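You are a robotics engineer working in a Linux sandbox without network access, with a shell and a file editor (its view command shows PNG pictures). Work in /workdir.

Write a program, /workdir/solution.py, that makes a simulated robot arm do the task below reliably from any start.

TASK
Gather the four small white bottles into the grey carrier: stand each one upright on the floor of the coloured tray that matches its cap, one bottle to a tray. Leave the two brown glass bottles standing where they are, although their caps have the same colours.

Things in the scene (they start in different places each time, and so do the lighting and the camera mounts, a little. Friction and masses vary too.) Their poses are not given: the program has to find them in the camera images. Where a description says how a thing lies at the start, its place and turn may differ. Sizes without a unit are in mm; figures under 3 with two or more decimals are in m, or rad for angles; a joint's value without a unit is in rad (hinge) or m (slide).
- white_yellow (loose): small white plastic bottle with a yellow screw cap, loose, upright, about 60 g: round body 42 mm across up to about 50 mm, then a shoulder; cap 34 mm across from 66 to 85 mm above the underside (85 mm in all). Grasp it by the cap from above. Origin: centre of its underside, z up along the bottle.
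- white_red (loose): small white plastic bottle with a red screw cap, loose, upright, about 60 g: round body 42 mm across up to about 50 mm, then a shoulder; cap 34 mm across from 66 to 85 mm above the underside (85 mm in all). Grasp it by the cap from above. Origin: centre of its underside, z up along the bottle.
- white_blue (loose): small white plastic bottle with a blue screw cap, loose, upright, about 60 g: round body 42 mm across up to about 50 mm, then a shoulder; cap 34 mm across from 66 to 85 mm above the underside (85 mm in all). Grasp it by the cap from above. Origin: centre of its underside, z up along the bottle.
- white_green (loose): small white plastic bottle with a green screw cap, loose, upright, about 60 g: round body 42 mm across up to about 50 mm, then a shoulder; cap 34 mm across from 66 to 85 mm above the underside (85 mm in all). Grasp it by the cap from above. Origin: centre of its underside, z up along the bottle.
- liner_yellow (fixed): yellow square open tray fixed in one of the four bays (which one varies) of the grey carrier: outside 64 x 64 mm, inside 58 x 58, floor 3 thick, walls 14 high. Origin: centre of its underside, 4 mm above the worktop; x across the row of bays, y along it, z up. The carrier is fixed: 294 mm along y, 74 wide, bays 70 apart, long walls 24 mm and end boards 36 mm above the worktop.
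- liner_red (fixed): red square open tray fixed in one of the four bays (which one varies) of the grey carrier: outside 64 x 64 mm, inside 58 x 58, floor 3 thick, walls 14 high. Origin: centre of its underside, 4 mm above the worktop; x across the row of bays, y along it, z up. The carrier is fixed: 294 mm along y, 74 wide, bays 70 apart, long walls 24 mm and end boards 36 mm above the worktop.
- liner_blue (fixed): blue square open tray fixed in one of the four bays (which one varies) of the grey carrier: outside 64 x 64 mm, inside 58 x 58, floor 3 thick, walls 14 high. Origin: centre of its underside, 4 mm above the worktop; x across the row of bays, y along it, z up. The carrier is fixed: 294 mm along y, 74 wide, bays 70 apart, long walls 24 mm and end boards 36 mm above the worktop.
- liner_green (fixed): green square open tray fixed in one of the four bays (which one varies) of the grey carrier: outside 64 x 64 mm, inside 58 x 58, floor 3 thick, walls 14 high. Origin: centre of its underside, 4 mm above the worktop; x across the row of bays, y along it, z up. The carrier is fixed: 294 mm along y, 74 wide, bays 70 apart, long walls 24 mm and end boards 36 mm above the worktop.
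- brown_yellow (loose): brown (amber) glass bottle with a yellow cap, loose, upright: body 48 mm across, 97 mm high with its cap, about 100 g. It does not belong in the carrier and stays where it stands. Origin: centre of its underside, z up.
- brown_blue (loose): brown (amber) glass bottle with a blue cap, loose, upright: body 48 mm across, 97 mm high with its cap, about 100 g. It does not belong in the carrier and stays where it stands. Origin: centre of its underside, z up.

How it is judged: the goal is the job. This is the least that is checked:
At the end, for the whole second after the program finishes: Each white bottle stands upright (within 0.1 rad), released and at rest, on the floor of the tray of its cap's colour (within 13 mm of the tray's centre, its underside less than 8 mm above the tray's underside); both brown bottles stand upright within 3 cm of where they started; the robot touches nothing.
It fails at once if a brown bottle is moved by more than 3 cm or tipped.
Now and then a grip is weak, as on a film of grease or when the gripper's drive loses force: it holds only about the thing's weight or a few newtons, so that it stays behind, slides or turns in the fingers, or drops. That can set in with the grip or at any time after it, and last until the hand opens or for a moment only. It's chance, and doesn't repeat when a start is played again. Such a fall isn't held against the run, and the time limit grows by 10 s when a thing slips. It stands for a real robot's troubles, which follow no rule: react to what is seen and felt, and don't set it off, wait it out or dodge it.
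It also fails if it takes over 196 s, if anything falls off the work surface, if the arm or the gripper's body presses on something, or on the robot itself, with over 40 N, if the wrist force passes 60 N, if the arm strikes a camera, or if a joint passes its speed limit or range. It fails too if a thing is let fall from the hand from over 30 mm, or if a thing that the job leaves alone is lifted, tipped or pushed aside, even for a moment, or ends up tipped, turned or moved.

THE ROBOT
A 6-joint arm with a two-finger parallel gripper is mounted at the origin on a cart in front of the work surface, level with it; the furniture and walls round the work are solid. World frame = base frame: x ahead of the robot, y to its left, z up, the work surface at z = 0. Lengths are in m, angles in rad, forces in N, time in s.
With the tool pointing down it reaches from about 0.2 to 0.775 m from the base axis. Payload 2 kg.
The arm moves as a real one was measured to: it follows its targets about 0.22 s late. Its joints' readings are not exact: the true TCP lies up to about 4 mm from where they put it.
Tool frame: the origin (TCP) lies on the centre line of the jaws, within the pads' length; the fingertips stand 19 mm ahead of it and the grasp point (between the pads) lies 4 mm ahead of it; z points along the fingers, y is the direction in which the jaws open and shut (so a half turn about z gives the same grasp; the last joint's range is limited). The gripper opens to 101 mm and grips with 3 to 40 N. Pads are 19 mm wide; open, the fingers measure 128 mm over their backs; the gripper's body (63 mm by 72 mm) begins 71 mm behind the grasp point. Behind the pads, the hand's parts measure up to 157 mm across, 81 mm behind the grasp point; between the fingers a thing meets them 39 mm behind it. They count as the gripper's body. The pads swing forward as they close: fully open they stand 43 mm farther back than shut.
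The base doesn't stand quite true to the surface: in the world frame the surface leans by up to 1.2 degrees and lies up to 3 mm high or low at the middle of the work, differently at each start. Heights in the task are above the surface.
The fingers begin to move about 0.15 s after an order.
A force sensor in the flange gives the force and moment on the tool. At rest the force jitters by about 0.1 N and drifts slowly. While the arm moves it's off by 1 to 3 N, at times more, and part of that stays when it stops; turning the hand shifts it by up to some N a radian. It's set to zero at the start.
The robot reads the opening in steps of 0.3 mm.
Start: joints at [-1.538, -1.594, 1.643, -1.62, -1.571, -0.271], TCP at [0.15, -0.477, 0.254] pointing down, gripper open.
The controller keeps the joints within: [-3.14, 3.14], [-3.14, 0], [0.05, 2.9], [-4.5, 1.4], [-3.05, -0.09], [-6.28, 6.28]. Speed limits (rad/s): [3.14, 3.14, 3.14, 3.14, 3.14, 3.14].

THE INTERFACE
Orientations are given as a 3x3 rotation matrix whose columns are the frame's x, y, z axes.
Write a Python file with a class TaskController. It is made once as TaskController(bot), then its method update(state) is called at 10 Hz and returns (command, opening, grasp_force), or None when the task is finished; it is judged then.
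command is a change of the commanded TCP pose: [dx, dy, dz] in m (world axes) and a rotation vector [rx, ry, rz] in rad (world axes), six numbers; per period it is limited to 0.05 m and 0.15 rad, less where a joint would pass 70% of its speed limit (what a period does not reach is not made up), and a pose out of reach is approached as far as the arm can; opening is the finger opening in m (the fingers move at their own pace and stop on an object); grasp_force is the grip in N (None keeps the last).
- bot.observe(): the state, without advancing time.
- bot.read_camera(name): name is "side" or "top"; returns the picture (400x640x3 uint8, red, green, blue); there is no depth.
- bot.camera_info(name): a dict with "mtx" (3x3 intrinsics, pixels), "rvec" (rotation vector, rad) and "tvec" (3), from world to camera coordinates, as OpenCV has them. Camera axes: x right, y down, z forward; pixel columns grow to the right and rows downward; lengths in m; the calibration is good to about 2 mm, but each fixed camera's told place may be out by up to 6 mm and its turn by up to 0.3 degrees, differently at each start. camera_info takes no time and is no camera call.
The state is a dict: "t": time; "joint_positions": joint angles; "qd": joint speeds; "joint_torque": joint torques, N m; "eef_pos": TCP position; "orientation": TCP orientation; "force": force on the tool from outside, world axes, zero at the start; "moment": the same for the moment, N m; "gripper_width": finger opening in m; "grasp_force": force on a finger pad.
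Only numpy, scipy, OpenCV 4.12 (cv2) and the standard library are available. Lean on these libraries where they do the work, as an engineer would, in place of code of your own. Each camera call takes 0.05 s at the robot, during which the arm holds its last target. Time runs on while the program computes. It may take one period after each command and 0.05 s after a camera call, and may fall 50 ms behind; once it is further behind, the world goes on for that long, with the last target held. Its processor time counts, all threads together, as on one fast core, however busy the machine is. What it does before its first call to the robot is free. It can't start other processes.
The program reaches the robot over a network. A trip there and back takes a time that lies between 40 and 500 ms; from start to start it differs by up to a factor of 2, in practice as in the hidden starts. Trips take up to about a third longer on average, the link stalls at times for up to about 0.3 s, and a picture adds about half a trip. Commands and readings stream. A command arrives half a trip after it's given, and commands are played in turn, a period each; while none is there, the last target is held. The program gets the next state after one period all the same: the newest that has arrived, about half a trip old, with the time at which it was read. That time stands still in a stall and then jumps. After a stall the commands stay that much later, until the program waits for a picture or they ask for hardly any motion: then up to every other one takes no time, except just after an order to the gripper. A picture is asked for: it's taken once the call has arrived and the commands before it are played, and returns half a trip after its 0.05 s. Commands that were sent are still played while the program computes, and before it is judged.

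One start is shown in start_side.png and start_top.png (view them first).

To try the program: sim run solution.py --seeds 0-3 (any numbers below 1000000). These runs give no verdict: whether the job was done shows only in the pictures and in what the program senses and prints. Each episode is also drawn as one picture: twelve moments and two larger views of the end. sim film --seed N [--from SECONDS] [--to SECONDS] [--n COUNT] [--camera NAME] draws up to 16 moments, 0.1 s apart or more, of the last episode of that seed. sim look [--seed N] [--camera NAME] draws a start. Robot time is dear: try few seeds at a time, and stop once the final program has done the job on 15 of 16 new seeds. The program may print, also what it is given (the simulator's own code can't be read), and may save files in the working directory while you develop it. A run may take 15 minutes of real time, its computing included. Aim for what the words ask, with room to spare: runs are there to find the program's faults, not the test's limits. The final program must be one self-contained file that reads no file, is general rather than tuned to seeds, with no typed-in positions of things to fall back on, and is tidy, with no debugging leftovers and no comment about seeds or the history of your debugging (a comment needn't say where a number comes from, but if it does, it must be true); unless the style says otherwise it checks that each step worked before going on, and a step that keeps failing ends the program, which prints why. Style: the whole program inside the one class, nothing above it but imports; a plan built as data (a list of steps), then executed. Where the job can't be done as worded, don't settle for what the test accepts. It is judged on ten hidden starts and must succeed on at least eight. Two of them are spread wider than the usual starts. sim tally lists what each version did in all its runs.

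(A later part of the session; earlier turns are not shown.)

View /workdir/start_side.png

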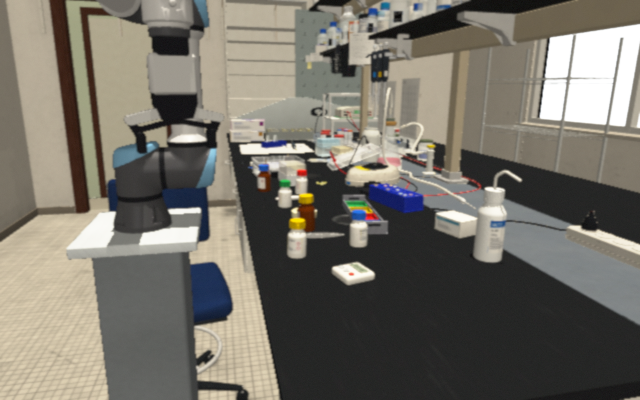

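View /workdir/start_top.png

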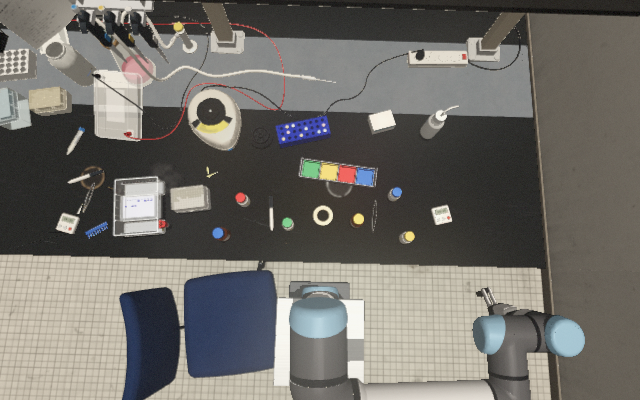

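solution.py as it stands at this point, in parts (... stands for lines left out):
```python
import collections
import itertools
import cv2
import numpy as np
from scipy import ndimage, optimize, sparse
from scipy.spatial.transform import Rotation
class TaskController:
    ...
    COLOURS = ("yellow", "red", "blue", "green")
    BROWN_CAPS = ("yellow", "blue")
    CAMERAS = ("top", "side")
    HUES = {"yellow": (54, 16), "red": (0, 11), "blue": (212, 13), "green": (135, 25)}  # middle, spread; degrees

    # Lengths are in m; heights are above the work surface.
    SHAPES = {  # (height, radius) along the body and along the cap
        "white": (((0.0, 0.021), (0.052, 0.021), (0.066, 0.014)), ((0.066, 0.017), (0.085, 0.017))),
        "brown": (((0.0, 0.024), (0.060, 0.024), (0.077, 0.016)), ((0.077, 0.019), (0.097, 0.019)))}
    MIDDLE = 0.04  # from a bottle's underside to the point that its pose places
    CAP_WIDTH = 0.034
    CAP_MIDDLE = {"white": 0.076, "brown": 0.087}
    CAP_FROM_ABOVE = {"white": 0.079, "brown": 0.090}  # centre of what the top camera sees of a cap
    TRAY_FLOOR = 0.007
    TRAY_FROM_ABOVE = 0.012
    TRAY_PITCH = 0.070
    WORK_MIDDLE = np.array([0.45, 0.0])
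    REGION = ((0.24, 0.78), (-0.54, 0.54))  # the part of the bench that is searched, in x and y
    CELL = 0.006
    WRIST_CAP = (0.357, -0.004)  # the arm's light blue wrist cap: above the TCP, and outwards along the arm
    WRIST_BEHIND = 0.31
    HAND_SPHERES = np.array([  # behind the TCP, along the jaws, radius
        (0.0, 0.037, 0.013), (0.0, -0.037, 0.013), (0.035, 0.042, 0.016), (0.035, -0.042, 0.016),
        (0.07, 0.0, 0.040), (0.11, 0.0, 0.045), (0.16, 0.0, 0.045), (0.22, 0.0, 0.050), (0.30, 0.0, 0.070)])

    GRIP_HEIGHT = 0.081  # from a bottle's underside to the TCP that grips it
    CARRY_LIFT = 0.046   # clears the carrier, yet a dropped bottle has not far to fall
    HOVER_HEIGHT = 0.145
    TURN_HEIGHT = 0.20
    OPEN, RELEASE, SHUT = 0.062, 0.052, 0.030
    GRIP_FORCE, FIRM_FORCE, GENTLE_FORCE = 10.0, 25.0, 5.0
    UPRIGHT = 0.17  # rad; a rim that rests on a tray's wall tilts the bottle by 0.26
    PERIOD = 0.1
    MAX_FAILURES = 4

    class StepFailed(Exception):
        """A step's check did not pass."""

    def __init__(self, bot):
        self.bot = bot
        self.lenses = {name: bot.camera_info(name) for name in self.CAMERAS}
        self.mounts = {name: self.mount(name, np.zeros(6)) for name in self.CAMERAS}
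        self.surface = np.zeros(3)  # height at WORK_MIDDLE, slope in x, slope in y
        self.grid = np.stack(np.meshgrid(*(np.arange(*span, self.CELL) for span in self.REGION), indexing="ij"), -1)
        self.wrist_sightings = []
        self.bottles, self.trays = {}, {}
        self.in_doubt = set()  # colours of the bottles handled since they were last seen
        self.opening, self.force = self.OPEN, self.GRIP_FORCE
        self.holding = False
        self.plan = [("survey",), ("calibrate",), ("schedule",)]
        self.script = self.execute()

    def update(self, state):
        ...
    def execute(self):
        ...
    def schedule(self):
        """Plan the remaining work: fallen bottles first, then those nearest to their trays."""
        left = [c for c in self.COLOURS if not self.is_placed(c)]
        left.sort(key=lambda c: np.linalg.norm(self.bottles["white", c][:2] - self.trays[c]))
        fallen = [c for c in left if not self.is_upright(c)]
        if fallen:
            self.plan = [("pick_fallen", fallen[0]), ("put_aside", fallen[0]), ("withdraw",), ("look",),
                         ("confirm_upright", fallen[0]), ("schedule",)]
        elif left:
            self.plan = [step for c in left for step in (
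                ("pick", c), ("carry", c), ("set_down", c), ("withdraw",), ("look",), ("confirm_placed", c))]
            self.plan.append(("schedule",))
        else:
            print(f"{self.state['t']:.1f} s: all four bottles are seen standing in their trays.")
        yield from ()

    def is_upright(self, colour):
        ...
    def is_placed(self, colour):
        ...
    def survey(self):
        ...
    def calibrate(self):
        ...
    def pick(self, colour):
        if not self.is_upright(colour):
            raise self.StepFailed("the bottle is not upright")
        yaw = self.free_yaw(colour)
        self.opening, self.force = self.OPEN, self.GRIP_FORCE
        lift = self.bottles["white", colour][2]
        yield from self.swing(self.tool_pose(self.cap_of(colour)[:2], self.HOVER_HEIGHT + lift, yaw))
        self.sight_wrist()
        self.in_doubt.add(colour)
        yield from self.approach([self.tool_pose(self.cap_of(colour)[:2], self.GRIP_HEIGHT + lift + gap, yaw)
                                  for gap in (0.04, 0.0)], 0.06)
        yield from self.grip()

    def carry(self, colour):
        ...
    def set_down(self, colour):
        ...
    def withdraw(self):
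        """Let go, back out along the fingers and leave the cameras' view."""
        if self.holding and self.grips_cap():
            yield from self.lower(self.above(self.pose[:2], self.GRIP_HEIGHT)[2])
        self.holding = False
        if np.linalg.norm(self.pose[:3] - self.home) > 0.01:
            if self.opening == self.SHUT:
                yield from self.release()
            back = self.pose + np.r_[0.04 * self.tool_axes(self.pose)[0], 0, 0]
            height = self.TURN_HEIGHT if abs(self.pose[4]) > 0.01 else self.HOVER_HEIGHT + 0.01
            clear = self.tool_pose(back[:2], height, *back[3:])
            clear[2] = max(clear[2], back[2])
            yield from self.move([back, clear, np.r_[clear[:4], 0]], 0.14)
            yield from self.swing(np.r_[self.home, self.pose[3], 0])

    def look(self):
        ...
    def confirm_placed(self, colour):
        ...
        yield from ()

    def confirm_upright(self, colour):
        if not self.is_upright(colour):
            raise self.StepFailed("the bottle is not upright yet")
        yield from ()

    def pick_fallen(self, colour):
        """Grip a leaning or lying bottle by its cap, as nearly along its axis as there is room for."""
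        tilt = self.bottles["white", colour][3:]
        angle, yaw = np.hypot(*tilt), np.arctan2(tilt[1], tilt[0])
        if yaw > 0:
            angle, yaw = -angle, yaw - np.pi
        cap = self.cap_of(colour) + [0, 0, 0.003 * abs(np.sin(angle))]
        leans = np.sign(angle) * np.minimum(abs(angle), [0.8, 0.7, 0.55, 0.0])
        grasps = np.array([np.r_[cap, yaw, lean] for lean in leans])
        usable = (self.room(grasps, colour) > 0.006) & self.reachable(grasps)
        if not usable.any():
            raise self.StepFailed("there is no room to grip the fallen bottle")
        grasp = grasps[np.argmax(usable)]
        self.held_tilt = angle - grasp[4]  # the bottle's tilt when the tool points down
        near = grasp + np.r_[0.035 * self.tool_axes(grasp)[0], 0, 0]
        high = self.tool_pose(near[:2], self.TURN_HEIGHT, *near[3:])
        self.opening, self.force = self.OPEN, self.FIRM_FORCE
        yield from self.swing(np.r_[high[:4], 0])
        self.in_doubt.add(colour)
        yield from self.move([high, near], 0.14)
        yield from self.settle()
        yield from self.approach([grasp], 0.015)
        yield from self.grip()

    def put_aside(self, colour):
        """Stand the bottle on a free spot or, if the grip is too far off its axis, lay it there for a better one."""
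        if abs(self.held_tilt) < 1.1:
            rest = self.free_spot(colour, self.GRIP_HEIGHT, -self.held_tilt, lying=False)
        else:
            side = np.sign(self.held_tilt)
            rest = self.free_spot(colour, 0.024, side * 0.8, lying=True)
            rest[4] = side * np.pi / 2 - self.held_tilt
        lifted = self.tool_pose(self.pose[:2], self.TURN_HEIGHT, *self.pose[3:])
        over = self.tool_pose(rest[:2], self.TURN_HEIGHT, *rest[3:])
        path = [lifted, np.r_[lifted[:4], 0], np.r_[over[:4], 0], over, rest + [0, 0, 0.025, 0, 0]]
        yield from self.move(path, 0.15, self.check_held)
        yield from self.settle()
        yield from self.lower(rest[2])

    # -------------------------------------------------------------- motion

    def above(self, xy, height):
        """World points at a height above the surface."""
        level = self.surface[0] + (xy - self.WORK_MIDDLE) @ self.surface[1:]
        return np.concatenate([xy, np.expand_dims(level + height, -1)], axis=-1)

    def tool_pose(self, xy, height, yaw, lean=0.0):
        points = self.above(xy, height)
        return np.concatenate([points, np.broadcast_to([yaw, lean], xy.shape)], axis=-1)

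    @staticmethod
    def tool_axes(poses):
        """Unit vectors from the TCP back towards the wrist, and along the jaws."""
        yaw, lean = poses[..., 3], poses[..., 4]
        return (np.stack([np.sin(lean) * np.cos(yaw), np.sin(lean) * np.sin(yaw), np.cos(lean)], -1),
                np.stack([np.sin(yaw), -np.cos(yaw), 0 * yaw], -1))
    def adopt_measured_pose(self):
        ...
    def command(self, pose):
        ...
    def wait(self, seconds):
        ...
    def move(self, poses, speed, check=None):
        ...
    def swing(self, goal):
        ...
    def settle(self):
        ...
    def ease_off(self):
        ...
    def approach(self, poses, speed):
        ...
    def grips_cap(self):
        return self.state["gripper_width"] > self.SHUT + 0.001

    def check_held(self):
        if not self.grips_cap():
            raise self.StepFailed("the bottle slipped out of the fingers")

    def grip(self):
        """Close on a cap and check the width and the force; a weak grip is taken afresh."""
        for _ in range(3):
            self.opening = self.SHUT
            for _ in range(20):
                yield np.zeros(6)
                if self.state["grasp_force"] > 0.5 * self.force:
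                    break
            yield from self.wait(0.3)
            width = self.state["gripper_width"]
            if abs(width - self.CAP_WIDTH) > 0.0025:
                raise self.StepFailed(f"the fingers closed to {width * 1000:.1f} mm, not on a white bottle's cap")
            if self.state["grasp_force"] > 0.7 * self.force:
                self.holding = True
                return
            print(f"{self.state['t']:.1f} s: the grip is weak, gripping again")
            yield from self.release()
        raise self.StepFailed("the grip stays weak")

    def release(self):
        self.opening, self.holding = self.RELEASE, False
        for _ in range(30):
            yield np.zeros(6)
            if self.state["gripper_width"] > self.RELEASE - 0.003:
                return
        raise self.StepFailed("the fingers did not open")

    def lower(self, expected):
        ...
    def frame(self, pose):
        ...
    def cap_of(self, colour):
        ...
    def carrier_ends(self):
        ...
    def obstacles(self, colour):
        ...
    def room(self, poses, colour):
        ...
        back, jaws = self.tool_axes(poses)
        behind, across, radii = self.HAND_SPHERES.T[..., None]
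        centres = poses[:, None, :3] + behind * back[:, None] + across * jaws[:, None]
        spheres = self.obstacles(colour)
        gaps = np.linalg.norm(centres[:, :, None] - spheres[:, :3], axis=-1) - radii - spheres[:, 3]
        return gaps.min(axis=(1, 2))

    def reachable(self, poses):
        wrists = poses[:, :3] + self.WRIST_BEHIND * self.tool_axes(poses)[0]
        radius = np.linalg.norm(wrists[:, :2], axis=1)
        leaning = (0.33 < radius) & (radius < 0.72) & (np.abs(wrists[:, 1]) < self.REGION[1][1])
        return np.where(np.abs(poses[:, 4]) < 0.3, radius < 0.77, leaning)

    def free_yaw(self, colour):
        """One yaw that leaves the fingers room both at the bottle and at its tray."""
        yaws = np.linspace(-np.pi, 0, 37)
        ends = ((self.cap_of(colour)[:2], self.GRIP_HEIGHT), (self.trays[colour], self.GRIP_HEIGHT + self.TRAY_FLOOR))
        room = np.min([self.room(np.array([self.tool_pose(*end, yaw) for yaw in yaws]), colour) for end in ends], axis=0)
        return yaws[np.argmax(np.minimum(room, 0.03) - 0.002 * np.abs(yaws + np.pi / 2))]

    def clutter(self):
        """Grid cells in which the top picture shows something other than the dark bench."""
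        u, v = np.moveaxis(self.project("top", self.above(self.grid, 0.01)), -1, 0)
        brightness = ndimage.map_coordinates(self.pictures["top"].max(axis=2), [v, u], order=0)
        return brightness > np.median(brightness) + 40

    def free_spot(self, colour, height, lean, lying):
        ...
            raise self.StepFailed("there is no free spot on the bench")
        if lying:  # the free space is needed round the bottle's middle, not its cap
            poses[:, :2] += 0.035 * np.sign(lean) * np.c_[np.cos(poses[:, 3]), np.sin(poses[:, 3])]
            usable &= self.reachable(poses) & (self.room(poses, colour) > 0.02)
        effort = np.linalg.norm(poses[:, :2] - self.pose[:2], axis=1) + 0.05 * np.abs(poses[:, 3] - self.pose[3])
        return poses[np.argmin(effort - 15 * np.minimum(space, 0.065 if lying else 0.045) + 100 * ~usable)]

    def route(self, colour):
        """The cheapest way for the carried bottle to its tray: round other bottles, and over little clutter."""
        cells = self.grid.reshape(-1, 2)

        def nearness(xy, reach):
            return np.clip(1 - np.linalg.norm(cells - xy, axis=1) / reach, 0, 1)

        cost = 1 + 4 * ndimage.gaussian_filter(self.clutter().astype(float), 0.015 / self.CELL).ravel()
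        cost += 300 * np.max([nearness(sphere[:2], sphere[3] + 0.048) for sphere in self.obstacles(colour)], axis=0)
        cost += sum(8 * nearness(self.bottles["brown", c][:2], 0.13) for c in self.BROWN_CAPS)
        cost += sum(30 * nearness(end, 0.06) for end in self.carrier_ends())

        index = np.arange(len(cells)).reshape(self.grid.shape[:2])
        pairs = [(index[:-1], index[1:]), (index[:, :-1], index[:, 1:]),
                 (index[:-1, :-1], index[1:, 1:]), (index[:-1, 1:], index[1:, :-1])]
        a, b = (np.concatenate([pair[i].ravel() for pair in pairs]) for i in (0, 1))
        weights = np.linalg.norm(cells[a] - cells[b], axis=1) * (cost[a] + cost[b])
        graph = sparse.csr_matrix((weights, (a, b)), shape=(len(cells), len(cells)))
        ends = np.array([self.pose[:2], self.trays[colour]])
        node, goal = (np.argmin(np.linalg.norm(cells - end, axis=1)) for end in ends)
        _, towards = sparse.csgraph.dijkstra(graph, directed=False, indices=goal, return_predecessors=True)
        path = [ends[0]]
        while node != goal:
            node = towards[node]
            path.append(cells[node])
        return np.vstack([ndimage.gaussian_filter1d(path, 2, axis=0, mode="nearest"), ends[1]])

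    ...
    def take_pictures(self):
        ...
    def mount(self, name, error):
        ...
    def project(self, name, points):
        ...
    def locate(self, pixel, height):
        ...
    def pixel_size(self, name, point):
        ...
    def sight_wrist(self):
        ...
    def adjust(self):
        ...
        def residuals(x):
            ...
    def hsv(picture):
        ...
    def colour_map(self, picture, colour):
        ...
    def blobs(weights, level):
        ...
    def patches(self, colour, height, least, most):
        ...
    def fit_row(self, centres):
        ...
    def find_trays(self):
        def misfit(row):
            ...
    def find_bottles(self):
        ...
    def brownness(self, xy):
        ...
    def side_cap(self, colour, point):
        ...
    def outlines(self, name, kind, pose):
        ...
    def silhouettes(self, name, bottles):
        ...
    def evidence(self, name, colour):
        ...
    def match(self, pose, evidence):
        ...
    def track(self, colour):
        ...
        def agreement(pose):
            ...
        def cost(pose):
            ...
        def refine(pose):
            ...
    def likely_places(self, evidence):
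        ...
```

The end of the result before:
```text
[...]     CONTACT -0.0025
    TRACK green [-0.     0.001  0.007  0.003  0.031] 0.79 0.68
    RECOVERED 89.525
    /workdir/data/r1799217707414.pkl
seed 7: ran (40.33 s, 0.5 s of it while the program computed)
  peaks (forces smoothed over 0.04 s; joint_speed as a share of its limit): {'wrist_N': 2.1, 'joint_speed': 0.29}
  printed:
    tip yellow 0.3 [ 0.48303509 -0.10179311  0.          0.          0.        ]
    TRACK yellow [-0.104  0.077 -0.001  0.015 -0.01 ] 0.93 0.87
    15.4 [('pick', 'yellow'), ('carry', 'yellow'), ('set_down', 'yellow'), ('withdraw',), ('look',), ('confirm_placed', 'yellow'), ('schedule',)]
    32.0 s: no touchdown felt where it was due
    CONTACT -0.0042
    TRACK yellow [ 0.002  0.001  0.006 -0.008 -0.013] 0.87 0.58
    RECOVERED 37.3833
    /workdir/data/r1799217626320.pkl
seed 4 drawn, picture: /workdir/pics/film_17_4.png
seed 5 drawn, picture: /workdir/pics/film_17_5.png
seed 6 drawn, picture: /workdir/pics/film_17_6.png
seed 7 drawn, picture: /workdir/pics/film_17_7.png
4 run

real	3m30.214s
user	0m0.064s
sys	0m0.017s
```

```bash
cd /workdir; mkdir -p data/t1; mv data/r*.pkl data/t1; python3 - <<'E'
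import pickle,numpy as np,cv2
np.set_printoptions(precision=4,suppress=True,linewidth=200)
for f,a,b in (('r1799217669142',22,25.5),('r1799217659523',22.5,26.5)):
    d=pickle.load(open(f'data/t1/{f}.pkl','rb'));print(d['surface'])
    for st,p,w,_ in d['log']:
        if a<st['t']<b: print(round(st['t'],1),p,st['eef_pos'],st['force'].round(1),st['moment'].round(2),round(st['gripper_width'],4),round(st['grasp_force'],1))
E
sim film --seed 4 --from 23.5 --to 24.4 --n 2 --camera side;  sim film --seed 5 --from 24 --to 25.2 --n 2 --camera side
```

View /workdir/pics/film_17_5.png

View /workdir/pics/film_17_4.png

```text
[ 0.0007 -0.0162 -0.0014]
22.1 [ 0.5744 -0.1621  0.0408 -0.1831  0.    ] [ 0.5744 -0.1621  0.0509] [ 3.6 -1.3  0.9] [-0.05 -0.11  0.03] 0.0619 0.0
22.2 [ 0.5744 -0.1621  0.0394 -0.1831  0.    ] [ 0.5744 -0.1621  0.0494] [ 3.8 -1.   0.5] [-0.04 -0.1   0.03] 0.0619 0.0
22.3 [ 0.5744 -0.1621  0.0379 -0.1831  0.    ] [ 0.5744 -0.1621  0.048 ] [ 4.  -1.   0.2] [-0.04 -0.11  0.03] 0.0619 0.0
22.4 [ 0.5744 -0.1621  0.0365 -0.1831  0.    ] [ 0.5744 -0.1621  0.0466] [ 3.9 -1.3  0.7] [-0.03 -0.11  0.03] 0.0619 0.0
22.5 [ 0.5744 -0.1621  0.035  -0.1831  0.    ] [ 0.5744 -0.1621  0.045 ] [ 3.6 -1.1  0.6] [-0.05 -0.1   0.03] 0.0619 0.0
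22.6 [ 0.5744 -0.1621  0.0335 -0.1831  0.    ] [ 0.5744 -0.1621  0.0438] [ 3.8 -1.5  0.3] [-0.04 -0.1   0.03] 0.0619 0.0
22.7 [ 0.5744 -0.1621  0.0321 -0.1831  0.    ] [ 0.5744 -0.1621  0.0421] [ 3.9 -1.7  0.3] [-0.05 -0.11  0.03] 0.0619 0.0
22.8 [ 0.5744 -0.1621  0.0306 -0.1831  0.    ] [ 0.5744 -0.1621  0.0407] [ 3.4 -1.4  0.5] [-0.05 -0.1   0.03] 0.0619 0.0
22.9 [ 0.5744 -0.1621  0.0292 -0.1831  0.    ] [ 0.5744 -0.1621  0.0395] [ 3.7 -1.6  0.5] [-0.06 -0.11  0.04] 0.0619 0.0
23.0 [ 0.5744 -0.1621  0.0277 -0.1831  0.    ] [ 0.5744 -0.1621  0.0379] [ 4.  -1.7  0.5] [-0.05 -0.11  0.03] 0.0619 0.0
23.1 [ 0.5744 -0.1621  0.0262 -0.1831  0.    ] [ 0.5744 -0.1621  0.0364] [ 3.6 -1.6  0.7] [-0.05 -0.11  0.03] 0.0619 0.0
23.2 [ 0.5744 -0.1621  0.0251 -0.1831  0.    ] [ 0.5744 -0.1621  0.0348] [ 3.5 -1.3  0.6] [-0.04 -0.1   0.03] 0.0619 0.0
23.3 [ 0.5744 -0.1621  0.0242 -0.1831  0.    ] [ 0.5744 -0.1621  0.0334] [ 3.7 -1.4  1.1] [-0.05 -0.1   0.03] 0.0619 0.0
23.4 [ 0.5744 -0.1621  0.0236 -0.1831  0.    ] [ 0.5744 -0.1621  0.032 ] [ 3.4 -1.7  0.6] [-0.05 -0.1   0.03] 0.0619 0.0
23.5 [ 0.5744 -0.1621  0.0233 -0.1831  0.    ] [ 0.5744 -0.1621  0.0305] [ 3.6 -1.5  0.7] [-0.04 -0.1   0.03] 0.0619 0.0
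23.6 [ 0.5744 -0.1621  0.0233 -0.1831  0.    ] [ 0.5744 -0.1621  0.029 ] [ 3.7 -1.7  0.5] [-0.05 -0.11  0.03] 0.0619 0.0
23.7 [ 0.5744 -0.1621  0.0233 -0.1831  0.    ] [ 0.5744 -0.1621  0.0277] [ 3.2 -1.8  0.3] [-0.05 -0.1   0.04] 0.0619 0.0
23.8 [ 0.5744 -0.1621  0.0233 -0.1831  0.    ] [ 0.5744 -0.1621  0.0264] [ 3.5 -1.7  0.3] [-0.05 -0.1   0.03] 0.0619 0.0
23.9 [ 0.5744 -0.1621  0.0233 -0.1831  0.    ] [ 0.5745 -0.1621  0.0254] [ 2.8 -1.2  4.9] [0.17 0.15 0.06] 0.0619 2.0
24.0 [ 0.5744 -0.1621  0.0233 -0.1831  0.    ] [ 0.5748 -0.1622  0.0249] [ 5.2 -1.4  4.9] [ 0.05 -0.79 -0.06] 0.0619 2.2
24.1 [ 0.5744 -0.1621  0.0233 -0.1831  0.    ] [ 0.575  -0.1623  0.0245] [ 5.  -1.4  7.5] [ 0.19 -0.52 -0.02] 0.0619 2.3
24.2 [ 0.5751 -0.1623  0.0243 -0.1831  0.    ] [ 0.5751 -0.1623  0.0243] [ 4.6 -1.5  8.3] [ 0.24 -0.52 -0.02] 0.0619 2.6
24.3 [ 0.5751 -0.1623  0.0269 -0.1831  0.    ] [ 0.5751 -0.1623  0.0242] [ 4.5 -1.4  8.5] [ 0.26 -0.5  -0.02] 0.0619 2.7
24.4 [ 0.5751 -0.1623  0.0321 -0.1831  0.    ] [ 0.5751 -0.1623  0.0242] [ 4.6 -1.2  8.8] [ 0.27 -0.5  -0.02] 0.0619 2.8
24.5 [ 0.5751 -0.1623  0.0398 -0.1831  0.    ] [ 0.5751 -0.1623  0.0242] [ 4.7 -1.4  8.9] [ 0.28 -0.48 -0.01] 0.0619 2.8
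24.6 [ 0.5751 -0.1623  0.0502 -0.1831  0.    ] [ 0.5751 -0.1623  0.0242] [ 4.2 -1.4  8.9] [ 0.28 -0.47 -0.02] 0.0619 2.8
24.7 [ 0.5751 -0.1623  0.0632 -0.1831  0.    ] [ 0.5751 -0.1623  0.0242] [ 4.6 -1.3  7.9] [ 0.24 -0.45 -0.01] 0.0619 2.5
24.8 [ 0.5751 -0.1623  0.0761 -0.1831  0.    ] [ 0.5751 -0.1623  0.0245] [ 4.9 -1.4  3.4] [ 0.06 -0.52 -0.02] 0.0619 1.3
24.9 [ 0.5751 -0.1623  0.0891 -0.1831  0.    ] [ 0.575  -0.1622  0.0256] [ 3.9 -1.7 -0.9] [-0.11 -0.31  0.01] 0.0619 0.3
25.0 [ 0.5751 -0.1623  0.102  -0.1831  0.    ] [ 0.5749 -0.1622  0.0287] [ 3.4 -1.8 -0.4] [-0.04 -0.1   0.03] 0.0619 0.0
25.1 [ 0.5751 -0.1623  0.115  -0.1831  0.    ] [ 0.575  -0.1623  0.0342] [ 4.1 -1.8 -0.8] [-0.04 -0.12  0.03] 0.0619 0.0
25.2 [ 0.5751 -0.1623  0.1279 -0.1831  0.    ] [ 0.575  -0.1623  0.0429] [ 3.7 -1.1 -0.8] [-0.04 -0.12  0.03] 0.0619 0.0
25.3 [ 0.5751 -0.1623  0.1383 -0.1831  0.    ] [ 0.5751 -0.1623  0.0534] [ 3.9 -1.  -1. ] [-0.04 -0.12  0.03] 0.0619 0.0
25.4 [ 0.5751 -0.1623  0.1461 -0.1831  0.    ] [ 0.5752 -0.1624  0.0642] [ 3.6 -1.5 -0.4] [-0.04 -0.12  0.03] 0.0619 0.0
25.5 [ 0.5751 -0.1623  0.1513 -0.1831  0.    ] [ 0.5753 -0.1624  0.0767] [ 3.2 -1.5 -0.9] [-0.05 -0.12  0.03] 0.0619 0.0
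[ 0.0006 -0.0009  0.0197]
22.5 [ 0.4134  0.1594  0.0413 -3.0274  0.    ] [0.4134 0.1594 0.05  ] [ 3.8 -3.1  0.5] [-0.18 -0.26  0.05] 0.0619 0.0
22.6 [ 0.4134  0.1594  0.0398 -3.0274  0.    ] [0.4134 0.1594 0.0483] [ 4.  -2.7  0.5] [-0.17 -0.25  0.05] 0.0619 0.0
22.7 [ 0.4134  0.1594  0.0384 -3.0274  0.    ] [0.4134 0.1594 0.047 ] [ 4.2 -2.5  0.5] [-0.17 -0.26  0.06] 0.0619 0.0
22.8 [ 0.4134  0.1594  0.0369 -3.0274  0.    ] [0.4134 0.1594 0.0455] [ 3.9 -2.5  0.4] [-0.16 -0.26  0.06] 0.0619 0.0
22.9 [ 0.4134  0.1594  0.0355 -3.0274  0.    ] [0.4134 0.1594 0.0439] [ 4.  -2.9  0.4] [-0.2  -0.27  0.04] 0.0619 0.0
23.0 [ 0.4134  0.1594  0.034  -3.0274  0.    ] [0.4134 0.1594 0.0425] [ 4.1 -2.6  0.6] [-0.18 -0.26  0.05] 0.0619 0.0
23.1 [ 0.4134  0.1594  0.0325 -3.0274  0.    ] [0.4134 0.1594 0.041 ] [ 3.9 -2.7  0.2] [-0.18 -0.24  0.05] 0.0619 0.0
23.2 [ 0.4134  0.1594  0.0311 -3.0274  0.    ] [0.4134 0.1594 0.0396] [ 4.1 -2.7  0.6] [-0.18 -0.27  0.06] 0.0619 0.0
23.3 [ 0.4134  0.1594  0.0296 -3.0274  0.    ] [0.4134 0.1594 0.0381] [ 3.8 -2.5  0.2] [-0.18 -0.24  0.05] 0.0619 0.0
23.4 [ 0.4134  0.1594  0.0285 -3.0274  0.    ] [0.4134 0.1594 0.0368] [ 4.1 -2.6  0.6] [-0.19 -0.26  0.06] 0.0619 0.0
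23.5 [ 0.4134  0.1594  0.0276 -3.0274  0.    ] [0.4134 0.1594 0.0352] [ 3.9 -2.6  0.6] [-0.19 -0.26  0.05] 0.0619 0.0
23.6 [ 0.4134  0.1594  0.027  -3.0274  0.    ] [0.4134 0.1594 0.0338] [ 3.9 -2.8  0.1] [-0.17 -0.25  0.05] 0.0619 0.0
23.7 [ 0.4134  0.1594  0.0267 -3.0274  0.    ] [0.4134 0.1594 0.0323] [ 3.7 -3.1  0.3] [-0.2  -0.25  0.04] 0.0619 0.0
23.8 [ 0.4134  0.1594  0.0267 -3.0274  0.    ] [0.4134 0.1594 0.0308] [ 4.1 -3.   0.3] [-0.22 -0.27  0.04] 0.0619 0.0
23.9 [ 0.4134  0.1594  0.0267 -3.0274  0.    ] [0.4134 0.1594 0.0295] [ 4.2 -2.8  0.3] [-0.19 -0.27  0.05] 0.0619 0.0
24.0 [ 0.4134  0.1594  0.0267 -3.0274  0.    ] [0.4134 0.1594 0.0285] [ 3.9 -3.2  0.3] [-0.18 -0.26  0.05] 0.0619 0.0
24.1 [ 0.4134  0.1594  0.0267 -3.0274  0.    ] [0.4133 0.1594 0.0277] [ 3.9 -3.3  0.3] [-0.2  -0.24  0.04] 0.0619 0.0
24.2 [ 0.4134  0.1594  0.0267 -3.0274  0.    ] [0.4133 0.1594 0.0272] [ 3.8 -3.   0.4] [-0.19 -0.25  0.04] 0.0619 0.0
24.3 [ 0.4134  0.1594  0.0267 -3.0274  0.    ] [0.4134 0.1594 0.0269] [ 3.9 -3.   0.4] [-0.2  -0.25  0.04] 0.0619 0.0
24.4 [ 0.4134  0.1594  0.0267 -3.0274  0.    ] [0.4134 0.1594 0.0268] [ 3.9 -3.2  0.2] [-0.19 -0.25  0.04] 0.0619 0.0
24.5 [ 0.4134  0.1594  0.0267 -3.0274  0.    ] [0.4134 0.1594 0.0267] [ 3.7 -3.2  0.3] [-0.19 -0.24  0.04] 0.0619 0.0
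24.6 [ 0.4134  0.1594  0.0267 -3.0274  0.    ] [0.4134 0.1594 0.0267] [ 3.9 -3.   0.4] [-0.19 -0.24  0.04] 0.0619 0.0
24.7 [ 0.4134  0.1594  0.0267 -3.0274  0.    ] [0.4134 0.1594 0.0267] [ 3.9 -2.8  0.2] [-0.19 -0.26  0.03] 0.0537 0.0
24.8 [ 0.4134  0.1594  0.0267 -3.0274  0.    ] [0.4134 0.1619 0.0281] [-21.2  13.3  52.4] [6.7  8.19 0.77] 0.0469 26.1
24.9 [ 0.4134  0.1594  0.0267 -3.0274  0.    ] [0.4133 0.1622 0.0283] [-20.8  14.   51.1] [6.87 8.05 0.76] 0.0462 25.7
25.0 [ 0.4134  0.1594  0.0267 -3.0274  0.    ] [0.4133 0.1623 0.0283] [-20.9  13.9  51.1] [6.89 8.05 0.76] 0.0462 25.6
25.1 [ 0.4134  0.1594  0.0267 -3.0274  0.    ] [0.4133 0.1623 0.0283] [-20.7  13.8  51.3] [6.89 8.04 0.75] 0.0462 25.6
25.2 [ 0.4134  0.1594  0.0267 -3.0274  0.    ] [0.4133 0.1623 0.0283] [-20.7  13.9  51.1] [6.89 8.04 0.75] 0.0462 25.6
25.3 [ 0.4134  0.1594  0.0267 -3.0274  0.    ] [0.4133 0.1623 0.0283] [-20.9  14.   51.1] [6.89 8.03 0.75] 0.0462 25.6
25.4 [ 0.4134  0.1594  0.0267 -3.0274  0.    ] [0.4133 0.1623 0.0283] [-20.7  13.9  51. ] [6.9  8.04 0.75] 0.0462 25.6
25.5 [ 0.4134  0.1594  0.0267 -3.0274  0.    ] [0.4133 0.1623 0.0283] [-20.8  14.   51. ] [6.9  8.04 0.76] 0.0462 25.6
25.6 [ 0.4134  0.1594  0.0294 -3.0274  0.    ] [0.4134 0.1599 0.0272] [ 3.1 -0.8  4.3] [0.63 0.04 0.09] 0.052 2.2
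25.7 [ 0.4134  0.1594  0.0346 -3.0274  0.    ] [0.4135 0.1598 0.0271] [-0.2 -0.7 10.6] [0.69 1.19 0.19] 0.052 5.1
25.8 [ 0.4134  0.1594  0.0426 -3.0274  0.    ] [0.4135 0.1598 0.0271] [-0.4 -0.9 10.9] [0.71 1.22 0.19] 0.052 5.2
25.9 [ 0.4134  0.1594  0.0531 -3.0274  0.    ] [0.4135 0.1598 0.0271] [-0.4 -0.5 10.7] [0.72 1.23 0.2 ] 0.052 5.2
26.0 [ 0.4134  0.1594  0.0663 -3.0274  0.    ] [0.4134 0.1598 0.0272] [3.  0.  2.2] [0.63 0.06 0.09] 0.052 1.0
26.1 [ 0.4134  0.1594  0.0796 -3.0274  0.    ] [0.4133 0.1594 0.0284] [ 4.1 -2.7 -0.1] [-0.16 -0.25  0.06] 0.052 0.0
26.2 [ 0.4134  0.1594  0.0928 -3.0274  0.    ] [0.4133 0.1594 0.0321] [ 4.2 -2.6 -0.6] [-0.14 -0.24  0.06] 0.052 0.0
26.3 [ 0.4134  0.1594  0.106  -3.0274  0.    ] [0.4133 0.1594 0.0381] [ 4.2 -2.6 -0.6] [-0.16 -0.24  0.06] 0.052 0.0
26.4 [ 0.4134  0.1594  0.1192 -3.0274  0.    ] [0.4134 0.1594 0.0465] [ 4.5 -2.8 -1.4] [-0.15 -0.24  0.05] 0.052 0.0
picture: /workdir/pics/part_0_4.png
picture: /workdir/pics/part_1_5.png
```

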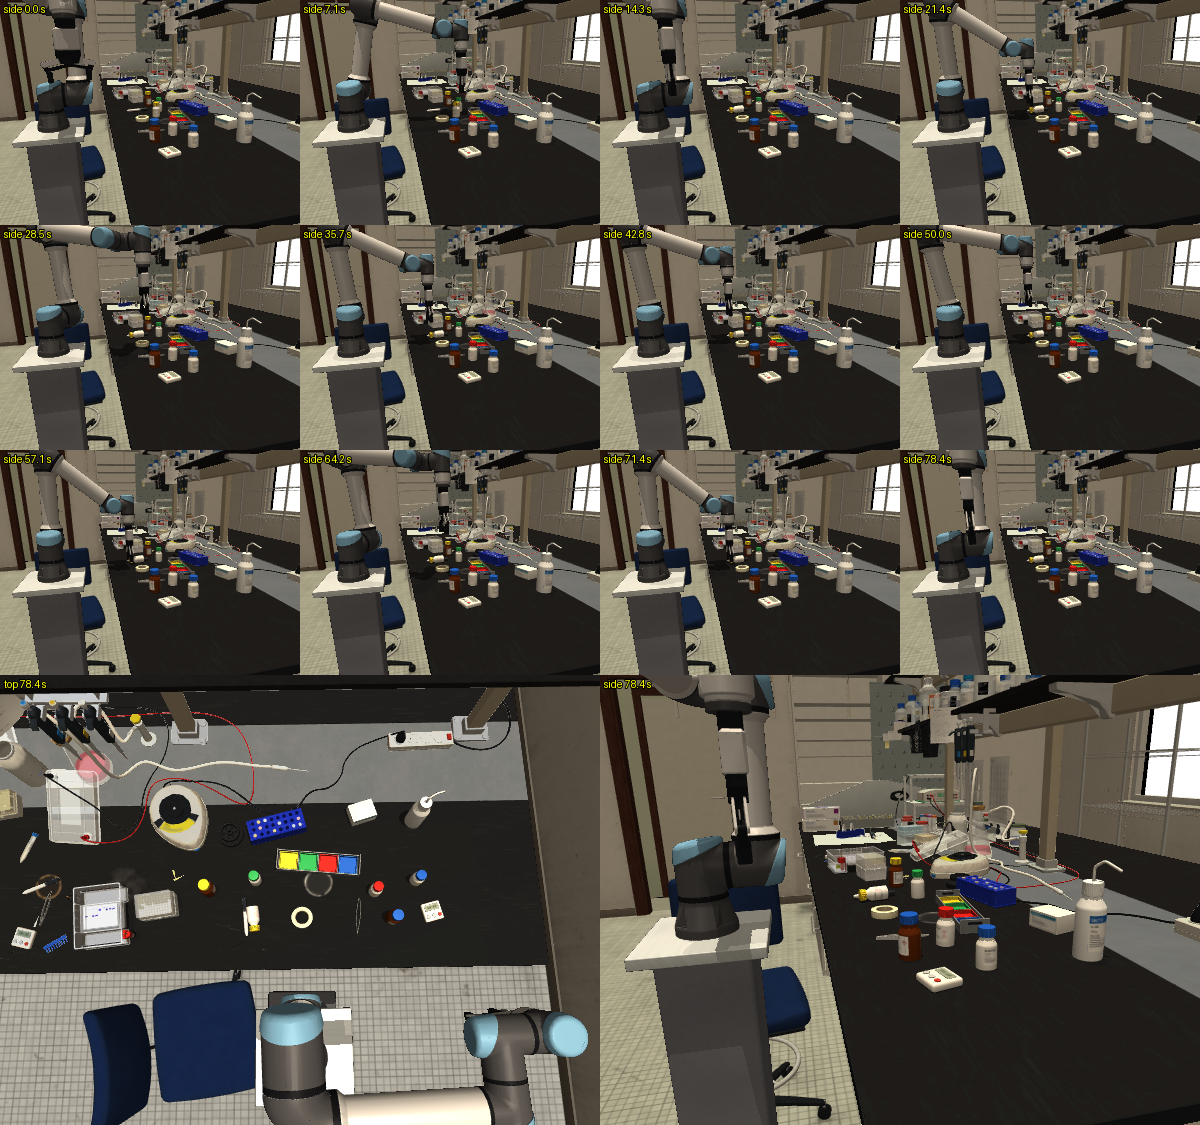

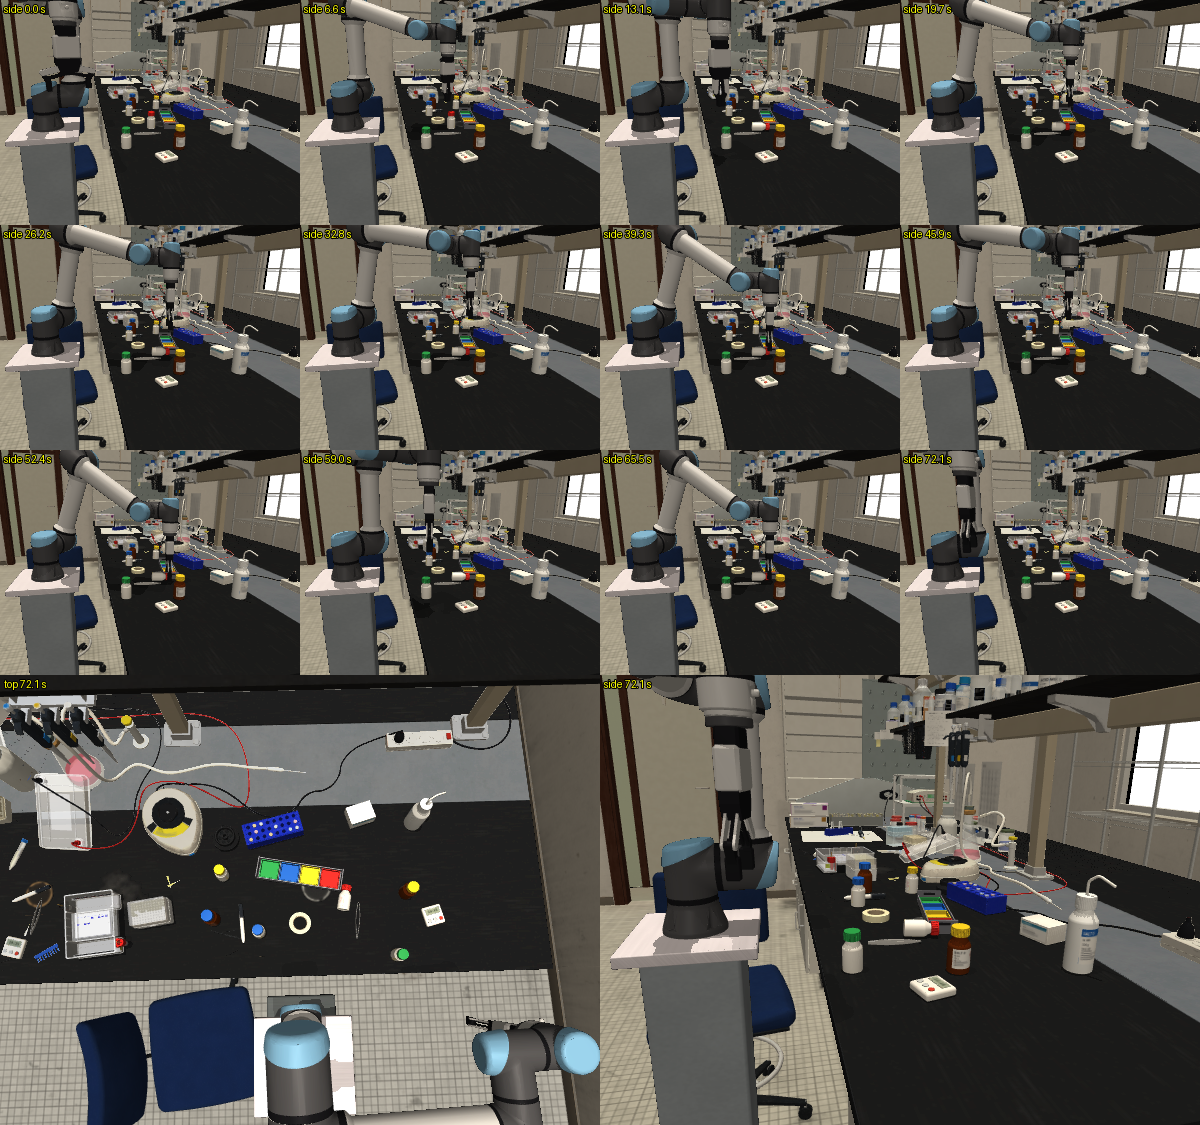

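```bash
cd /workdir; python3 - <<'E'
s=open('solution.py').read()
def rep(a,b,n=1):
    global s
    assert s.count(a)==n,(a,s.count(a)); s=s.replace(a,b)
i=s.index("    def pick_fallen");j=s.index("    # -------------------------------------------------------------- motion")
s=s[:i]+'''    def pick_fallen(self, colour):
        """Grip a leaning or lying bottle with the first of FALLEN_GRIPS that there is room for."""
        underside, axis = self.frame(self.bottles["white", colour])
        angle, yaw = np.arccos(axis[2]), np.arctan2(axis[1], axis[0])
        stations, leans, offsets, widths = self.FALLEN_GRIPS.T
        leans, offsets = np.minimum(leans, angle), offsets * np.sin(angle)
        side, yaw = (-1, yaw - np.pi) if yaw > 0 else (1, yaw)
        grasps = np.array([np.r_[underside + station * axis + [0, 0, offset], yaw, side * lean]
                           for station, lean, offset in zip(stations, leans, offsets)])
        tips = grasps[:, 2] - self.above(grasps[:, :2], 0.0)[:, 2] - 0.014 - 0.004 * np.sin(leans)
        margins = tips - np.maximum(self.height_under_fingers(grasps), self.least_tip_height)
        usable = (self.room(grasps, colour) > 0.006) & self.reachable(grasps)
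        usable &= (widths == self.CAP_WIDTH) | (angle > self.MOST_LEAN)
        if not usable.any():
            raise self.StepFailed("there is no room to grip the fallen bottle")
        best = np.argmax(np.minimum(margins, 0) - ~usable)
        grasp = grasps[best]
        self.hold = (side * (angle - leans[best]), stations[best], offsets[best])
        self.least_tip_height = tips[best] + 0.003  # if this grip fails, the next stays higher

        near = grasp + np.r_[0.035 * self.tool_axes(grasp)[0], 0, 0]
        high = self.tool_pose(near[:2], self.TURN_HEIGHT, *near[3:])
        self.opening, self.force = self.OPEN, self.GRIP_FORCE
        yield from self.swing(np.r_[high[:4], 0])
        self.in_doubt.add(colour)
        yield from self.move([high, near], 0.14)
        yield from self.settle()
        yield from self.approach([grasp], 0.015)
        yield from self.grip(widths[best])
        self.force, self.least_tip_height = self.FIRM_FORCE, 0.0
        yield from self.wait(0.2)

    def put_aside(self, colour):
        """Stand the bottle on a free spot or, if the grip is too far off its axis, lay it there for a better one."""
        tilt, station, offset = self.hold  # tilt: of the bottle when the tool points down
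        if abs(tilt) <= self.MOST_LEAN:
            rest = self.free_spot(colour, station, -tilt, shift=0.0, radius=0.045)
        else:
            side, (_, lean, _, _) = np.sign(tilt), self.FALLEN_GRIPS[0]
            rest = self.free_spot(colour, self.BODY_WIDTH / 2 + offset, side * lean, shift=side * 0.04, radius=0.065)
            rest[:2] += side * (station - self.GRIP_HEIGHT) * np.array([np.cos(rest[3]), np.sin(rest[3])])
            rest[4] = side * np.pi / 2 - tilt
        lifted = self.tool_pose(self.pose[:2], self.TURN_HEIGHT, *self.pose[3:])
        over = self.tool_pose(rest[:2], self.TURN_HEIGHT, *rest[3:])
        path = [lifted, np.r_[lifted[:4], 0], np.r_[over[:4], 0], over, rest + [0, 0, 0.025, 0, 0]]
        yield from self.move(path, 0.15, self.check_held)
        yield from self.settle()
        self.force = self.GRIP_FORCE
        yield from self.lower(rest[2])

'''+s[j:]
rep("    CAP_WIDTH = 0.034\n","    CAP_WIDTH, BODY_WIDTH = 0.034, 0.042\n")
rep('''    PERIOD = 0.1
''','''    MOST_LEAN = 1.1  # rad; of the tool, when it stands a bottle up
    FALLEN_GRIPS = np.array([  # along the bottle, lean of the tool, TCP over a lying bottle's axis, width
        (0.081, 0.80, 0.008, CAP_WIDTH), (0.081, 0.68, 0.008, CAP_WIDTH), (0.081, 0.55, 0.008, CAP_WIDTH),
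        (0.035, 0.0, 0.010, BODY_WIDTH), (0.018, 0.0, 0.010, BODY_WIDTH), (0.078, 0.0, 0.011, CAP_WIDTH),
        (0.035, 0.0, 0.018, BODY_WIDTH)])
    PERIOD = 0.1
''')
rep("OPEN, RELEASE, SHUT = 0.062, 0.052, 0.030","OPEN, SHUT = 0.062, 0.030")
rep("        self.holding = False\n        self.plan","        self.holding = False\n        self.least_tip_height = 0.0\n        self.plan")
rep('''0.06)
        yield from self.grip()''','''0.06)
        yield from self.grip(self.CAP_WIDTH)''')
rep('''    def grip(self):
        """Close on a cap and check''','''    def grip(self, expected_width):
        """Close on a bottle and check''')
rep('''abs(width - self.CAP_WIDTH) > 0.0025''','''abs(width - expected_width) > 0.003''')
rep('''mm, not on a white bottle's cap")''','''mm, not {expected_width * 1000:.0f}")''')
rep("self.opening, self.holding = self.RELEASE, False",'self.opening, self.holding = self.state["gripper_width"] + 0.018, False')
rep("> self.RELEASE - 0.003","> self.opening - 0.003")
s=s.replace("grips_cap","grips_something")
rep('''        """Plan the remaining work: fallen bottles first, then those nearest to their trays."""''','''        """Plan the remaining work: fallen bottles first, then those nearest to the carrier."""''')
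rep('''np.linalg.norm(self.bottles["white", c][:2] - self.trays[c]))
        fallen''','''min(np.linalg.norm(self.bottles["white", c][:2] - xy) for xy in self.trays.values()))
        fallen''')
i=s.index("    def clutter(");j=s.index("    def route(")
s=s[:i]+'''    def clutter(self, pictures):
        """Grid cells in which the top picture shows something other than the dark bench."""
        u, v = np.moveaxis(self.project("top", self.above(self.grid, 0.01)), -1, 0)
        brightness = ndimage.map_coordinates(pictures["top"].max(axis=2), [v, u], order=0)
        return brightness > np.median(brightness) + 40

    def height_under_fingers(self, poses):
        """For each tool pose, the height of the carrier, or a guess at that of clutter, below the open fingers."""
        first, last = self.carrier_ends()
        length = np.linalg.norm(last - first)
        along = (self.grid - (first + last) / 2) @ (last - first) / length
        across = np.sqrt(np.abs(np.sum((self.grid - (first + last) / 2) ** 2, axis=-1) - along ** 2))
        carrier = (np.abs(along) < length / 2 + 0.003) & (across < 0.040)
        heights = np.where(carrier, np.where(np.abs(along) > length / 2 - 0.008, 0.038, 0.025),
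                           0.015 * (self.clutter(self.first_pictures) & self.clutter(self.pictures)))
        fingers = poses[:, None, :2] + np.array([[-0.036], [-0.025], [0.025], [0.036]]) * self.tool_axes(poses)[1][:, None, :2]
        under = np.linalg.norm(fingers[:, :, None] - self.grid.reshape(-1, 2), axis=-1).min(axis=1) < 0.012
        return (under * heights.ravel()).max(axis=1)

    def free_spot(self, colour, height, lean, shift, radius):
        """The handiest tool pose of a height and lean, shifted along its yaw from a bare patch of about a radius."""
        cells = self.grid[::3, ::3].reshape(-1, 2)
        space = (ndimage.distance_transform_edt(~self.clutter(self.pictures)) * self.CELL)[::3, ::3].ravel()
        gaps = np.linalg.norm(cells[:, None] - self.obstacles(colour)[:, :2], axis=2).min(axis=1)
        space = np.minimum(space, gaps - 0.05)
        keep = (np.abs(cells - self.WORK_MIDDLE) < [0.17, 0.36]).all(axis=1) & (space > 0.7 * radius)
        yaws = np.linspace(-1.25 * np.pi, 0.25 * np.pi, 13)
        poses = np.vstack([self.tool_pose(cells[keep] + [shift * np.cos(yaw), shift * np.sin(yaw)], height, yaw, lean)
                           for yaw in yaws])
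        usable = self.reachable(poses, spare=0.02) & (self.room(poses, colour) > 0.02)
        if not usable.any():
            raise self.StepFailed("there is no free spot on the bench")
        effort = np.linalg.norm(poses[:, :2] - self.pose[:2], axis=1) + 0.05 * np.abs(poses[:, 3] - self.pose[3])
        effort -= 15 * np.tile(np.minimum(space[keep], radius), len(yaws))
        return poses[usable][np.argmin(effort[usable])]

'''+s[j:]
rep("self.clutter().astype","self.clutter(self.pictures).astype")
rep("def reachable(self, poses):","def reachable(self, poses, spare=0.0):")
rep("(0.33 < radius) & (radius < 0.72) & (np.abs(wrists[:, 1]) < self.REGION[1][1])","(np.abs(radius - 0.525) < 0.195 - spare) & (np.abs(wrists[:, 1]) < self.REGION[1][1] - spare)")
rep('"the bottle is not upright yet"','"the bottle is not upright yet and needs another grip"')
open('solution.py','w').write(s)
E
sed -i 's/s.held_tilt/s.hold/' tip.py; cat solution.py devtail.py tip.py > dev.py; time sim run dev.py --seeds 4,5,8,9 | grep -v "^ *[0-9.]* \[("
```

```text
seed 4: ran (91.9 s, 2.38 s of it while the program computed)
  peaks (forces smoothed over 0.04 s; joint_speed as a share of its limit): {'wrist_N': 18.69, 'joint_speed': 0.45}
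  printed:
    tip red 5.0123889803846895 [ 0.50207103 -0.10805653  0.          0.          0.        ]
    TRACK red [-7.10e-02 -5.10e-02 -1.00e-03  1.56e+00 -2.49e-01] 0.96 1.13
    held [ 0.52968528 -0.15842458  0.02961441 -0.15802087  0.        ] (np.float64(1.5800837949916493), np.float64(0.035), np.float64(0.00999956871777258)) [-0.54 -1.29  1.91 -2.19 -1.57 -0.38]
    CONTACT -0.0004
    rest [ 0.41415438 -0.12608365  0.03124102  0.         -0.00928747] [-0.61 -1.57  2.24 -2.25 -1.57 -0.61]
    TRACK red [-1.880e-01 -1.700e-02 -1.000e-03  1.663e+00  3.000e-02] 0.94 1.06
    37.5 s: 'confirm_upright red' failed: the bottle is not upright yet and needs another grip
    52.4 s: the grip is weak, gripping again
    held [ 0.45903532 -0.12481055  0.02618647 -3.12376559 -0.8       ] (np.float64(-0.8635480913017965), np.float64(0.081), np.float64(0.007965613103554512)) [-0.37 -0.9   1.39 -1.29 -1.84  2.87]
    CONTACT 0.0029
    rest [ 0.51027806 -0.14396474  0.08377831 -2.74889357  0.86354809] [-1.05 -1.54  2.47 -2.65 -0.72  1.77]
    TRACK red [-0.085 -0.031 -0.001  0.034 -0.02 ] 0.94 1.0
    CONTACT -0.0011
    TRACK red [-0.001  0.     0.007  0.01  -0.013] 0.85 0.69
    RECOVERED 89.1917
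    /workdir/data/r1799218044044.pkl
seed 5: ran (93.12 s, 1.88 s of it while the program computed)
  peaks (forces smoothed over 0.04 s; joint_speed as a share of its limit): {'wrist_N': 23.0, 'joint_speed': 0.38}
  printed:
    tip yellow 3.441592653589793 [0.54537823 0.0445539  0.         0.         0.        ]
    TRACK yellow [-0.205  0.122 -0.    -1.577 -0.188] 0.93 1.13
    held [ 0.459106    0.16493523  0.03478202 -3.02275245  0.        ] (np.float64(1.588303010257811), np.float64(0.035), np.float64(0.009998467619308756)) [ 0.07 -1.44  2.08 -2.21 -1.57  3.09]
    CONTACT 0.001
    rest [ 0.43809551  0.27596388  0.03712921 -1.57079633 -0.01750668] [ 0.31 -1.37  1.99 -2.18 -1.59  1.88]
    TRACK yellow [-2.230e-01  2.300e-01 -1.000e-03 -1.600e-02 -1.647e+00] 0.89 0.98
    38.5 s: 'confirm_upright yellow' failed: the bottle is not upright yet and needs another grip
    held [ 0.43579969  0.23080573  0.03203635 -1.58026326  0.8       ] (np.float64(0.8465883583971061), np.float64(0.081), np.float64(0.007977033269176334)) [-0.3  -1.41  2.29 -2.17 -0.81  1.16]
    CONTACT -0.0038
    rest [ 0.36605255  0.23390735  0.08251332 -1.57079633 -0.84658836] [ 0.68 -1.17  1.72 -1.5  -2.19  2.46]
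    TRACK yellow [-0.293  0.176 -0.002 -0.015 -0.001] 0.92 0.99
    CONTACT -0.0025
    TRACK yellow [-0.     0.001  0.005 -0.024 -0.008] 0.87 0.76
    RECOVERED 90.725
    /workdir/data/r1799218033121.pkl
seed 8: ran (41.38 s, 0.82 s of it while the program computed)
  peaks (forces smoothed over 0.04 s; joint_speed as a share of its limit): {'wrist_N': 13.07, 'joint_speed': 0.41}
  printed:
    tip blue 3.441592653589793 [0.47939938 0.13918925 0.         0.         0.        ]
    TRACK blue [-0.147  0.032  0.001  0.023 -0.002] 0.83 0.84
    CONTACT -0.0002
    TRACK blue [-0.001  0.     0.008  0.001  0.007] 0.85 0.55
    RECOVERED 38.4167
    /workdir/data/r1799217942920.pkl
seed 9: ran (37.83 s, 0.78 s of it while the program computed)
  peaks (forces smoothed over 0.04 s; joint_speed as a share of its limit): {'wrist_N': 12.86, 'joint_speed': 0.3}
  printed:
    tip yellow 1.8707963267948966 [ 0.54831665 -0.08144231  0.          0.          0.        ]
    TRACK yellow [-0.131 -0.127 -0.002  0.013 -0.02 ] 0.94 0.99
    CONTACT -0.003
    TRACK yellow [-0.003  0.001  0.005 -0.006  0.009] 0.9 0.82
    RECOVERED 35.2833
    /workdir/data/r1799217940388.pkl
seed 4 drawn, picture: /workdir/pics/film_21_4.png
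seed 5 drawn, picture: /workdir/pics/film_21_5.png
seed 8 drawn, picture: /workdir/pics/film_21_8.png
seed 9 drawn, picture: /workdir/pics/film_21_9.png
4 run

real	3m36.900s
user	0m0.076s
sys	0m0.040s
```

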